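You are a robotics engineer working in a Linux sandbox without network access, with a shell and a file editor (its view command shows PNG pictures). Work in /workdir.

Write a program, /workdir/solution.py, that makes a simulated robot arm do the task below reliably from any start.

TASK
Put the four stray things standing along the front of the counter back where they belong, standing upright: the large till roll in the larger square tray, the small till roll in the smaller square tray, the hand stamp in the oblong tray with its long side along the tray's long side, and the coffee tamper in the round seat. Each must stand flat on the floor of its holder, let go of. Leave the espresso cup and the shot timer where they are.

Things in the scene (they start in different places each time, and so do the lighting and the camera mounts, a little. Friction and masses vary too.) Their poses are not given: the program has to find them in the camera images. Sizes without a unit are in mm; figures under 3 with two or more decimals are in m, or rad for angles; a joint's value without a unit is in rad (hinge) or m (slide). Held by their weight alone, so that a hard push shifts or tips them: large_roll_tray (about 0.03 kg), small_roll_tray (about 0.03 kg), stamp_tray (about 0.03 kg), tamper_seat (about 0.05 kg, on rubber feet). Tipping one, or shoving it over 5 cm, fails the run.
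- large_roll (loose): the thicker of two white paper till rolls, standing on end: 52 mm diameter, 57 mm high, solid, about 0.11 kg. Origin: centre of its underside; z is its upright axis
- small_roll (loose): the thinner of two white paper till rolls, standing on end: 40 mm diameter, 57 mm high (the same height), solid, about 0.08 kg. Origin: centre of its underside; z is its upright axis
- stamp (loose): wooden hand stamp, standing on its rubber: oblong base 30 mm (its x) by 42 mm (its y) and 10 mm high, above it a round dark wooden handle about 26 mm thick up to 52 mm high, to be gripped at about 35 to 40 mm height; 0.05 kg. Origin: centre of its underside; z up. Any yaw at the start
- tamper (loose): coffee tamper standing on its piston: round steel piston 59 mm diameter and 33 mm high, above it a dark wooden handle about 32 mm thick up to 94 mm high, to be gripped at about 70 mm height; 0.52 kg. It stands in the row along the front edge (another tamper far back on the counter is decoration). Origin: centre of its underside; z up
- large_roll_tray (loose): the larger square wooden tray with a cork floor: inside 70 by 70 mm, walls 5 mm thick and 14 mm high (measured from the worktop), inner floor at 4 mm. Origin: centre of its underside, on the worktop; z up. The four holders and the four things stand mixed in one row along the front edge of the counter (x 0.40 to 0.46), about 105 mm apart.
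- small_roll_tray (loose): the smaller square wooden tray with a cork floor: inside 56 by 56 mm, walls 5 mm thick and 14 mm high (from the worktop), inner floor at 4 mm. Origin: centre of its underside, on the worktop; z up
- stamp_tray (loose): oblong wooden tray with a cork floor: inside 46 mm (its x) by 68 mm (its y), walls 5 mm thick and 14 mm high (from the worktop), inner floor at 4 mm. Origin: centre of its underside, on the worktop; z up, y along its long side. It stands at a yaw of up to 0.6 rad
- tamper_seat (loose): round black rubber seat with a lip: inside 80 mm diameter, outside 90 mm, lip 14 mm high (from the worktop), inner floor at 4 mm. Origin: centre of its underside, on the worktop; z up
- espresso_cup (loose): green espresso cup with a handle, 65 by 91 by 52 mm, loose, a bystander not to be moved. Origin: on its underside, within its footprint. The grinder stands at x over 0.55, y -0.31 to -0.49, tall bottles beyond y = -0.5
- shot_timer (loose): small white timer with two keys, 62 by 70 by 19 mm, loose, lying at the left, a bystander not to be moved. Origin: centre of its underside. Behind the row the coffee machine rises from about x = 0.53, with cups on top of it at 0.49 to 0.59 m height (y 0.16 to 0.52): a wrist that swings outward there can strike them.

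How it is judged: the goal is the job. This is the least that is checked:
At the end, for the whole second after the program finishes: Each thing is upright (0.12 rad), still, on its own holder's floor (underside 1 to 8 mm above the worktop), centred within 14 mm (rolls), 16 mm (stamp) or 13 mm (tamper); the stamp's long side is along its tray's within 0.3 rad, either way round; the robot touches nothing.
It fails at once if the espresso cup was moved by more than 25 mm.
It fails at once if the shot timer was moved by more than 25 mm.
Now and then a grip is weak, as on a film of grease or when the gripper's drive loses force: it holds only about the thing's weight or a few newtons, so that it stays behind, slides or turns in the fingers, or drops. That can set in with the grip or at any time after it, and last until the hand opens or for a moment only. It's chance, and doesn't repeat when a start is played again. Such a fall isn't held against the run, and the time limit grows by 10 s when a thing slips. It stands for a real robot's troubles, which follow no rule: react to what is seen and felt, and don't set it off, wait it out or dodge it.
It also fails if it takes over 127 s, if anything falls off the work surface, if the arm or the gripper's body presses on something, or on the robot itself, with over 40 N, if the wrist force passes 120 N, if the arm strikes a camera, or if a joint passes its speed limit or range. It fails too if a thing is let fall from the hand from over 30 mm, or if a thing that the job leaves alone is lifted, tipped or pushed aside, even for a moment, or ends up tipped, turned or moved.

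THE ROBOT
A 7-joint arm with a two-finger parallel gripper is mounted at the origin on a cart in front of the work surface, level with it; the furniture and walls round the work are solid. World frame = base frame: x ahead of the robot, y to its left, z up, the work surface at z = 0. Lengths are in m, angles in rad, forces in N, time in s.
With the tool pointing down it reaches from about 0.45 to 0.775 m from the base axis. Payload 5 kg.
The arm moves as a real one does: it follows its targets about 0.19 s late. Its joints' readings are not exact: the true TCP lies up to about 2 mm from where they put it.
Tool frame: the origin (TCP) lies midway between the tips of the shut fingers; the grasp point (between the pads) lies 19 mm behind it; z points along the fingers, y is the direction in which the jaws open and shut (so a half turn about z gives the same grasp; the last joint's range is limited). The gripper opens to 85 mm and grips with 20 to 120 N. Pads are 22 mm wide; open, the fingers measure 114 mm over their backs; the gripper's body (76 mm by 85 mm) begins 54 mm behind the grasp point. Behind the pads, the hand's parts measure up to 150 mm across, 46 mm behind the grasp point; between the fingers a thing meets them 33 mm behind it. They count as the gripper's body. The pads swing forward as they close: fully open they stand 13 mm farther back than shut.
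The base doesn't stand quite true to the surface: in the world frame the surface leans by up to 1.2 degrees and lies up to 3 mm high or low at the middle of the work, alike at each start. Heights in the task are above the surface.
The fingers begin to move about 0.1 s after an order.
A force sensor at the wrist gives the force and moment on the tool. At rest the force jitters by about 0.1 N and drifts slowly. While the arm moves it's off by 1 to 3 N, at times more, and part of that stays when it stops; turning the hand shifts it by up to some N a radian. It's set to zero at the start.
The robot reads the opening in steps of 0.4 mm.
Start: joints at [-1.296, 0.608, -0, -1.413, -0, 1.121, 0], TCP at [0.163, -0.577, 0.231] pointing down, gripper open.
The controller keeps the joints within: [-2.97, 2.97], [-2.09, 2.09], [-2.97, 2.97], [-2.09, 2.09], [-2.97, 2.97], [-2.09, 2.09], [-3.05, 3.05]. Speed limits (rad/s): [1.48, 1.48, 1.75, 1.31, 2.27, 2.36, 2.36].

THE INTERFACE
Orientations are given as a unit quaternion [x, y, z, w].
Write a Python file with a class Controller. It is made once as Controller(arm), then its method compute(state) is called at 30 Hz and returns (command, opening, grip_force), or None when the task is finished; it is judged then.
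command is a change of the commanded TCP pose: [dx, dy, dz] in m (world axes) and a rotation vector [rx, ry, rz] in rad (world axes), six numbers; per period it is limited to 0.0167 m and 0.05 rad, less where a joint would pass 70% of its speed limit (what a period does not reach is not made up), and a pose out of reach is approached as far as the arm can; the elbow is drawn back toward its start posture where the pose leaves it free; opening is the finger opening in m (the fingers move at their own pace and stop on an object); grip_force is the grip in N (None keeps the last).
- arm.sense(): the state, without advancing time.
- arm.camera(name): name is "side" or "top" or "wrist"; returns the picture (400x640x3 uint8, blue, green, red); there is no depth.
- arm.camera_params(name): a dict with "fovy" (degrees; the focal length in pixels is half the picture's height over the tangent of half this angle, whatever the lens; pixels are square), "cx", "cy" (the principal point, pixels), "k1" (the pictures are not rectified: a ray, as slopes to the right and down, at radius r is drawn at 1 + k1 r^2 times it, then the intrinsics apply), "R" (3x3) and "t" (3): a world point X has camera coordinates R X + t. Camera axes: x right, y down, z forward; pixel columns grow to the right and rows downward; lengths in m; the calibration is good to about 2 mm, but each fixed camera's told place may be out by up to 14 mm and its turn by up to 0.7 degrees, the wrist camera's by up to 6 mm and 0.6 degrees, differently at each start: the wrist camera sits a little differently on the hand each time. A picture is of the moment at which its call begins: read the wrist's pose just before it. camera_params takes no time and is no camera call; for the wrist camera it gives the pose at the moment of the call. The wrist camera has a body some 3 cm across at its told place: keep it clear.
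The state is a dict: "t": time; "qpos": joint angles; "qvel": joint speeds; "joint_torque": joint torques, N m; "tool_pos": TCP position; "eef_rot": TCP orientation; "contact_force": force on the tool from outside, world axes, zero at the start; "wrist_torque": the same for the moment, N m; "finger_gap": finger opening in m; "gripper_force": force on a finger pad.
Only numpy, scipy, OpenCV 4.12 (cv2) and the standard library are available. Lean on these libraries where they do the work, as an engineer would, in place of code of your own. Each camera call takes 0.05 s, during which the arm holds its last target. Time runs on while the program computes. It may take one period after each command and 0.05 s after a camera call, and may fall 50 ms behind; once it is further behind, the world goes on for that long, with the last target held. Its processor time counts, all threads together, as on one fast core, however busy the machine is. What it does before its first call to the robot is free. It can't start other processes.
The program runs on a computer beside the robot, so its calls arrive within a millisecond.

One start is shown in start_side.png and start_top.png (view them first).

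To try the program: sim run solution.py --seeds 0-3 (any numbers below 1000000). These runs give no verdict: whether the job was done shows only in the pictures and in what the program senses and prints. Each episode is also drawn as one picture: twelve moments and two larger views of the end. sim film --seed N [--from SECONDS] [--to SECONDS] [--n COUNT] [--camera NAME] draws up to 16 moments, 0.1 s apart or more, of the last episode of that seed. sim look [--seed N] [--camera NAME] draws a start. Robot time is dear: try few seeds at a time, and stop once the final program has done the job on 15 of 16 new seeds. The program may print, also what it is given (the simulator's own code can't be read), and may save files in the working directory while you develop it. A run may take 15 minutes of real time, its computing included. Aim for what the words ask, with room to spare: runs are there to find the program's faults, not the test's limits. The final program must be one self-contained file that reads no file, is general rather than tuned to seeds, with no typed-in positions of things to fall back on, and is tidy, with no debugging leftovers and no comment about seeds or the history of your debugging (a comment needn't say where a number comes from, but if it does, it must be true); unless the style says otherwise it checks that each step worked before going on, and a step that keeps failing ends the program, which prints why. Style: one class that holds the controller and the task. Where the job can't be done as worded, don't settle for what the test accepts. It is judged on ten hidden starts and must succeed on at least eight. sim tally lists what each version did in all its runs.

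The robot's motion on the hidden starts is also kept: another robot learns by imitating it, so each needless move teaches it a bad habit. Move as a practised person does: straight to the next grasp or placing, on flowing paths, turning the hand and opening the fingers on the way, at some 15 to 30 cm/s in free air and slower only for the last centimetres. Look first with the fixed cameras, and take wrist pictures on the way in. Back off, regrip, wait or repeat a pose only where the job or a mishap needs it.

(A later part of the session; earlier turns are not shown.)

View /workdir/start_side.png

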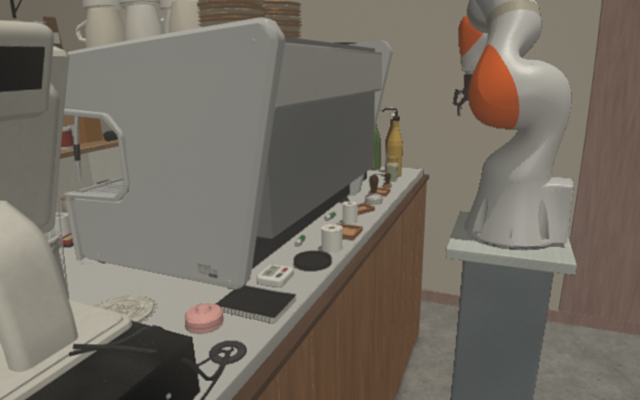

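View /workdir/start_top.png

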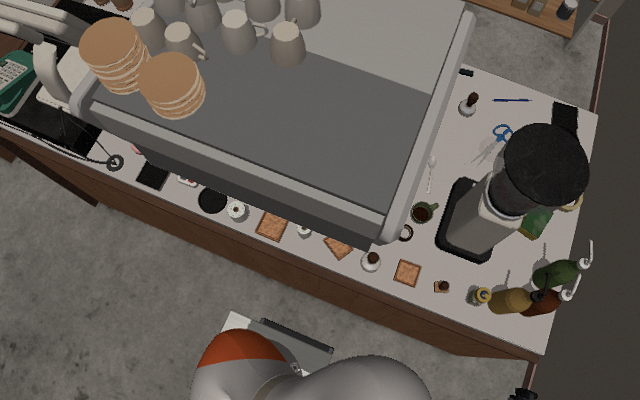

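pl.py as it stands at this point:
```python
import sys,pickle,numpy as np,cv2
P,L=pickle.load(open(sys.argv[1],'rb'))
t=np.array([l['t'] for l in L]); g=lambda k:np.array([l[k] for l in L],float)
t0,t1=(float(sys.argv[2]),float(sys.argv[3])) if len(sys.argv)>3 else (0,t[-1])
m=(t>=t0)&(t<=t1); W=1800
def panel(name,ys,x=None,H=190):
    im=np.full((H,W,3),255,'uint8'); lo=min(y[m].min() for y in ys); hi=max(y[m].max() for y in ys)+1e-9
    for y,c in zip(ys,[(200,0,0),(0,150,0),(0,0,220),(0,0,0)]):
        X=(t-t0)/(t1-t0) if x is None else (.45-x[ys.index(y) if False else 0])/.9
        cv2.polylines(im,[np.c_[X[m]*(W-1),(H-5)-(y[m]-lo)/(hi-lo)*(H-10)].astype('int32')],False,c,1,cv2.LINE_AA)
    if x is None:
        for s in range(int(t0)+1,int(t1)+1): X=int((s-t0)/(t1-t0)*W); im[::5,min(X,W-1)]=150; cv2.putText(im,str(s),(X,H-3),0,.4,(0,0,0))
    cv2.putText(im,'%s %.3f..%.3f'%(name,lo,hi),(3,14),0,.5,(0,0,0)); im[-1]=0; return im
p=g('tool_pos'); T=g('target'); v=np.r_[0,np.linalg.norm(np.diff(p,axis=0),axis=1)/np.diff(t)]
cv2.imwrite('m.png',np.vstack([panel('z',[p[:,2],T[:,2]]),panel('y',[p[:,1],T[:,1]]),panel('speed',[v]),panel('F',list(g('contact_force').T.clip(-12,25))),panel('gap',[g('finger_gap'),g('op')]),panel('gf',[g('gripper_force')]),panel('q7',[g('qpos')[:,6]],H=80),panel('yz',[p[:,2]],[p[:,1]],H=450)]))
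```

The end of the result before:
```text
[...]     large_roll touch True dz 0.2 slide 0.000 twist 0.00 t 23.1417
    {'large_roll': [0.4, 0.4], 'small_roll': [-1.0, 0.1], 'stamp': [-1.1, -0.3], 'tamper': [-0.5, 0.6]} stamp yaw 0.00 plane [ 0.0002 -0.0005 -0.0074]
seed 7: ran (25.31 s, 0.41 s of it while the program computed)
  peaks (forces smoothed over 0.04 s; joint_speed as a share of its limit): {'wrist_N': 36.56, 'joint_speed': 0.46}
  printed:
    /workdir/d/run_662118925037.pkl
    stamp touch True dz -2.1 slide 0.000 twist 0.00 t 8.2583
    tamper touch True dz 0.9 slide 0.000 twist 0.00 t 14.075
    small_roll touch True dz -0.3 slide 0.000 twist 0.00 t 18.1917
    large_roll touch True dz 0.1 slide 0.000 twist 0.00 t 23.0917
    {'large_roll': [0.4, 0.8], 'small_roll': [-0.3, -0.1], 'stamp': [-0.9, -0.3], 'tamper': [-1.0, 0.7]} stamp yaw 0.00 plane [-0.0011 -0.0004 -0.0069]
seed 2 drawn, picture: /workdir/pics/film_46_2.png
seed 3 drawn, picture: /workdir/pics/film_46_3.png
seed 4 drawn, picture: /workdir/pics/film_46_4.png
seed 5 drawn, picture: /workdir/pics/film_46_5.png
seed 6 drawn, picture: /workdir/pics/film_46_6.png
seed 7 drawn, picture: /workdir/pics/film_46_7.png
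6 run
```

```bash
cd /workdir; cat > ends.py <<'E'
import sys,cv2,numpy as np,glob
fs=sorted(glob.glob('pics/film_%s_*.png'%sys.argv[1]),key=lambda f:int(f.split('_')[-1][:-4])); o=[]
for f in fs:
    im=cv2.imread(f); h=im.shape[0]; a=cv2.resize(im[h-450:,:600],(400,300)); b=cv2.resize(im[h-290:h-90,720:1070],(525,300),interpolation=cv2.INTER_CUBIC)
    t=np.hstack([a,b]); cv2.putText(t,f[5:],(5,290),0,.6,(0,255,255),2); o.append(t)
o+=[o[0]*0]*(len(o)%2)
cv2.imwrite('m2.png',np.vstack([np.hstack(o[i:i+2]) for i in range(0,len(o),2)]))
E
python3 ends.py 46; python3 pl.py d/run_602236390575.pkl; cat d/run_602236294615.txt | grep -v 'stray'; grep -h placed d/run*.txt | awk '{print $3,$5}' | sort | tr '\n' ';'; python3 - <<'E'
import pickle,glob,numpy as np
for f in glob.glob('d/run*.pkl'):
    P,L=pickle.load(open(f,'rb')); q=np.array([l['qpos'] for l in L]); print(len(P),np.abs(q).max(0).round(2), (L[-1]['target'][:3]-L[-1]['tool_pos']).round(4))
E
```

View /workdir/m2.png

View /workdir/m.png

```text
3.18 gripped large_roll [-6.01505566e-05 -0.00000000e+00  1.61890036e-02] 0.051684
4.23 grip large_roll [ 0.59  0.58  0.24  0.08 -0.   -0.05 -0.06 -0.1  -0.1  -0.13 -0.15 -0.14]
4.62 grip large_roll [ 0.6   0.58  0.25  0.09  0.01 -0.04 -0.05 -0.09 -0.1  -0.13 -0.14 -0.13]
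5.00 grip large_roll [ 0.54  0.52  0.19  0.03 -0.05 -0.1  -0.1  -0.13 -0.14 -0.17 -0.19 -0.18]
5.42 grip large_roll [ 0.55  0.52  0.2   0.06 -0.02 -0.07 -0.07 -0.11 -0.11 -0.14 -0.15 -0.13]
5.80 grip large_roll [ 0.18  0.19  0.09 -0.01 -0.05 -0.09 -0.11 -0.14 -0.16 -0.19 -0.23 -0.22]
6.18 grip large_roll [ 0.19  0.2   0.13  0.04 -0.01 -0.05 -0.07 -0.08 -0.1  -0.14 -0.18 -0.17]
6.60 grip large_roll [ 0.24  0.25  0.13  0.03 -0.03 -0.06 -0.09 -0.1  -0.12 -0.18 -0.21 -0.21]
6.98 grip large_roll [ 0.29  0.3   0.18  0.07  0.01 -0.01 -0.04 -0.06 -0.08 -0.13 -0.18 -0.18]
7.37 grip large_roll [ 0.29  0.3   0.17  0.07  0.02 -0.02 -0.06 -0.07 -0.07 -0.1  -0.16 -0.17]
8.48 refine large_roll placed 0.63 [0.4 0.4] -0.12
9.32 gripped small_roll [7.52465692e-05 0.00000000e+00 1.81699456e-02] 0.039647999999999996
10.87 grip small_roll [ 0.57  0.56  0.27  0.06 -0.04 -0.08 -0.12 -0.16 -0.19 -0.21 -0.24 -0.2 ]
11.28 grip small_roll [ 0.6   0.6   0.29  0.08 -0.01 -0.05 -0.09 -0.12 -0.15 -0.15 -0.2  -0.2 ]
11.70 grip small_roll [ 0.28  0.3   0.17 -0.01 -0.07 -0.1  -0.13 -0.16 -0.18 -0.2  -0.24 -0.23]
12.08 grip small_roll [ 0.19  0.2   0.12  0.   -0.05 -0.08 -0.1  -0.12 -0.14 -0.18 -0.22 -0.21]
12.50 grip small_roll [ 0.06  0.06  0.04 -0.01 -0.05 -0.08 -0.1  -0.12 -0.14 -0.16 -0.18 -0.21]
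12.92 grip small_roll [ 0.37  0.38  0.15  0.01 -0.05 -0.08 -0.11 -0.15 -0.18 -0.21 -0.24 -0.21]
13.33 grip small_roll [ 0.59  0.59  0.28  0.05 -0.05 -0.09 -0.13 -0.17 -0.19 -0.21 -0.24 -0.22]
14.32 refine small_roll placed 0.65 [0.  0.4] -0.16
15.15 gripped stamp [2.57292669e-05 0.00000000e+00 1.91172802e-02] 0.025134
16.70 grip stamp [ 0.51  0.55  0.47  0.25  0.13  0.01 -0.07 -0.11 -0.12 -0.12 -0.12 -0.13]
16.70 twist stamp [0.16 0.16 0.17 0.24 0.37 0.45 0.51 0.45 0.28 0.18 0.15 0.11 0.11]
17.08 grip stamp [ 0.43  0.48  0.42  0.24  0.12  0.01 -0.07 -0.11 -0.12 -0.12 -0.13 -0.13]
17.08 twist stamp [0.09 0.1  0.1  0.17 0.3  0.37 0.43 0.37 0.21 0.12 0.08 0.05 0.04]
17.50 grip stamp [ 0.04  0.03  0.03  0.02  0.   -0.02 -0.03 -0.04 -0.05 -0.05 -0.05 -0.06]
17.50 twist stamp [-0.03 -0.03 -0.03 -0.02  0.01  0.03  0.04  0.04  0.   -0.03 -0.04 -0.05
 -0.07]
17.88 grip stamp [ 0.14  0.14  0.14  0.11  0.06  0.01 -0.04 -0.08 -0.1  -0.12 -0.12 -0.13]
17.88 twist stamp [-0.01 -0.01 -0.01  0.02  0.1   0.12  0.14  0.13  0.07 -0.01 -0.03 -0.02
 -0.01]
18.27 grip stamp [ 0.23  0.24  0.23  0.16  0.06 -0.03 -0.09 -0.13 -0.16 -0.17 -0.18 -0.18]
18.27 twist stamp [-0.01 -0.01 -0.    0.03  0.13  0.2   0.23  0.21  0.12  0.05  0.01  0.
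 -0.01]
18.65 grip stamp [ 0.07  0.11  0.07 -0.08 -0.18 -0.24 -0.28 -0.31 -0.31 -0.32 -0.32 -0.32]
18.65 twist stamp [-0.06 -0.03  0.01  0.07  0.09  0.09  0.07 -0.03 -0.03 -0.04 -0.06 -0.06
 -0.07]
19.03 grip stamp [ 0.21  0.21  0.16 -0.   -0.06 -0.09 -0.12 -0.16 -0.19 -0.21 -0.23 -0.24]
19.03 twist stamp [0.05 0.05 0.02 0.05 0.07 0.14 0.21 0.18 0.1  0.11 0.13 0.14 0.16]
20.08 refine stamp placed 0.98 [ 0.4 -0.4] -0.03
21.72 gripped tamper [4.58646963e-05 0.00000000e+00 5.02390920e-02] 0.030798
23.20 grip tamper [ 0.24  0.26  0.24  0.2   0.15  0.11  0.04 -0.02 -0.09 -0.14 -0.17 -0.19]
23.58 grip tamper [ 0.2   0.21  0.2   0.2   0.19  0.17  0.11  0.06  0.01 -0.03 -0.06 -0.09]
25.60 refine tamper placed 0.23 [-1.9 -0.6] 0.0
large_roll 0.55;large_roll 0.6;large_roll 0.63;large_roll 0.63;large_roll 0.68;large_roll 0.69;small_roll 0.55;small_roll 0.62;small_roll 0.62;small_roll 0.62;small_roll 0.65;small_roll 0.69;stamp 0.98;stamp 0.98;stamp 0.98;stamp 0.99;stamp 0.99;stamp 1.0;tamper 0.23;tamper 0.46;tamper 0.55;tamper 0.59;tamper 0.6;tamper 0.63;38 [1.3  0.89 0.29 2.02 0.29 1.12 2.91] [-0.0002 -0.0001  0.0089]
37 [1.3  0.88 0.28 2.03 0.29 1.12 2.84] [-0.0002 -0.      0.0085]
41 [1.3  0.89 0.3  2.01 0.31 1.12 2.88] [-0.0002 -0.      0.0079]
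31 [1.3  0.89 0.25 2.03 0.25 1.12 2.84] [-0.0002  0.0001  0.0091]
38 [1.3  0.91 0.29 2.01 0.29 1.12 2.89] [-0.0002  0.0001  0.0084]
37 [1.3  0.88 0.25 2.02 0.25 1.12 2.87] [-0.0002 -0.0001  0.0089]
```

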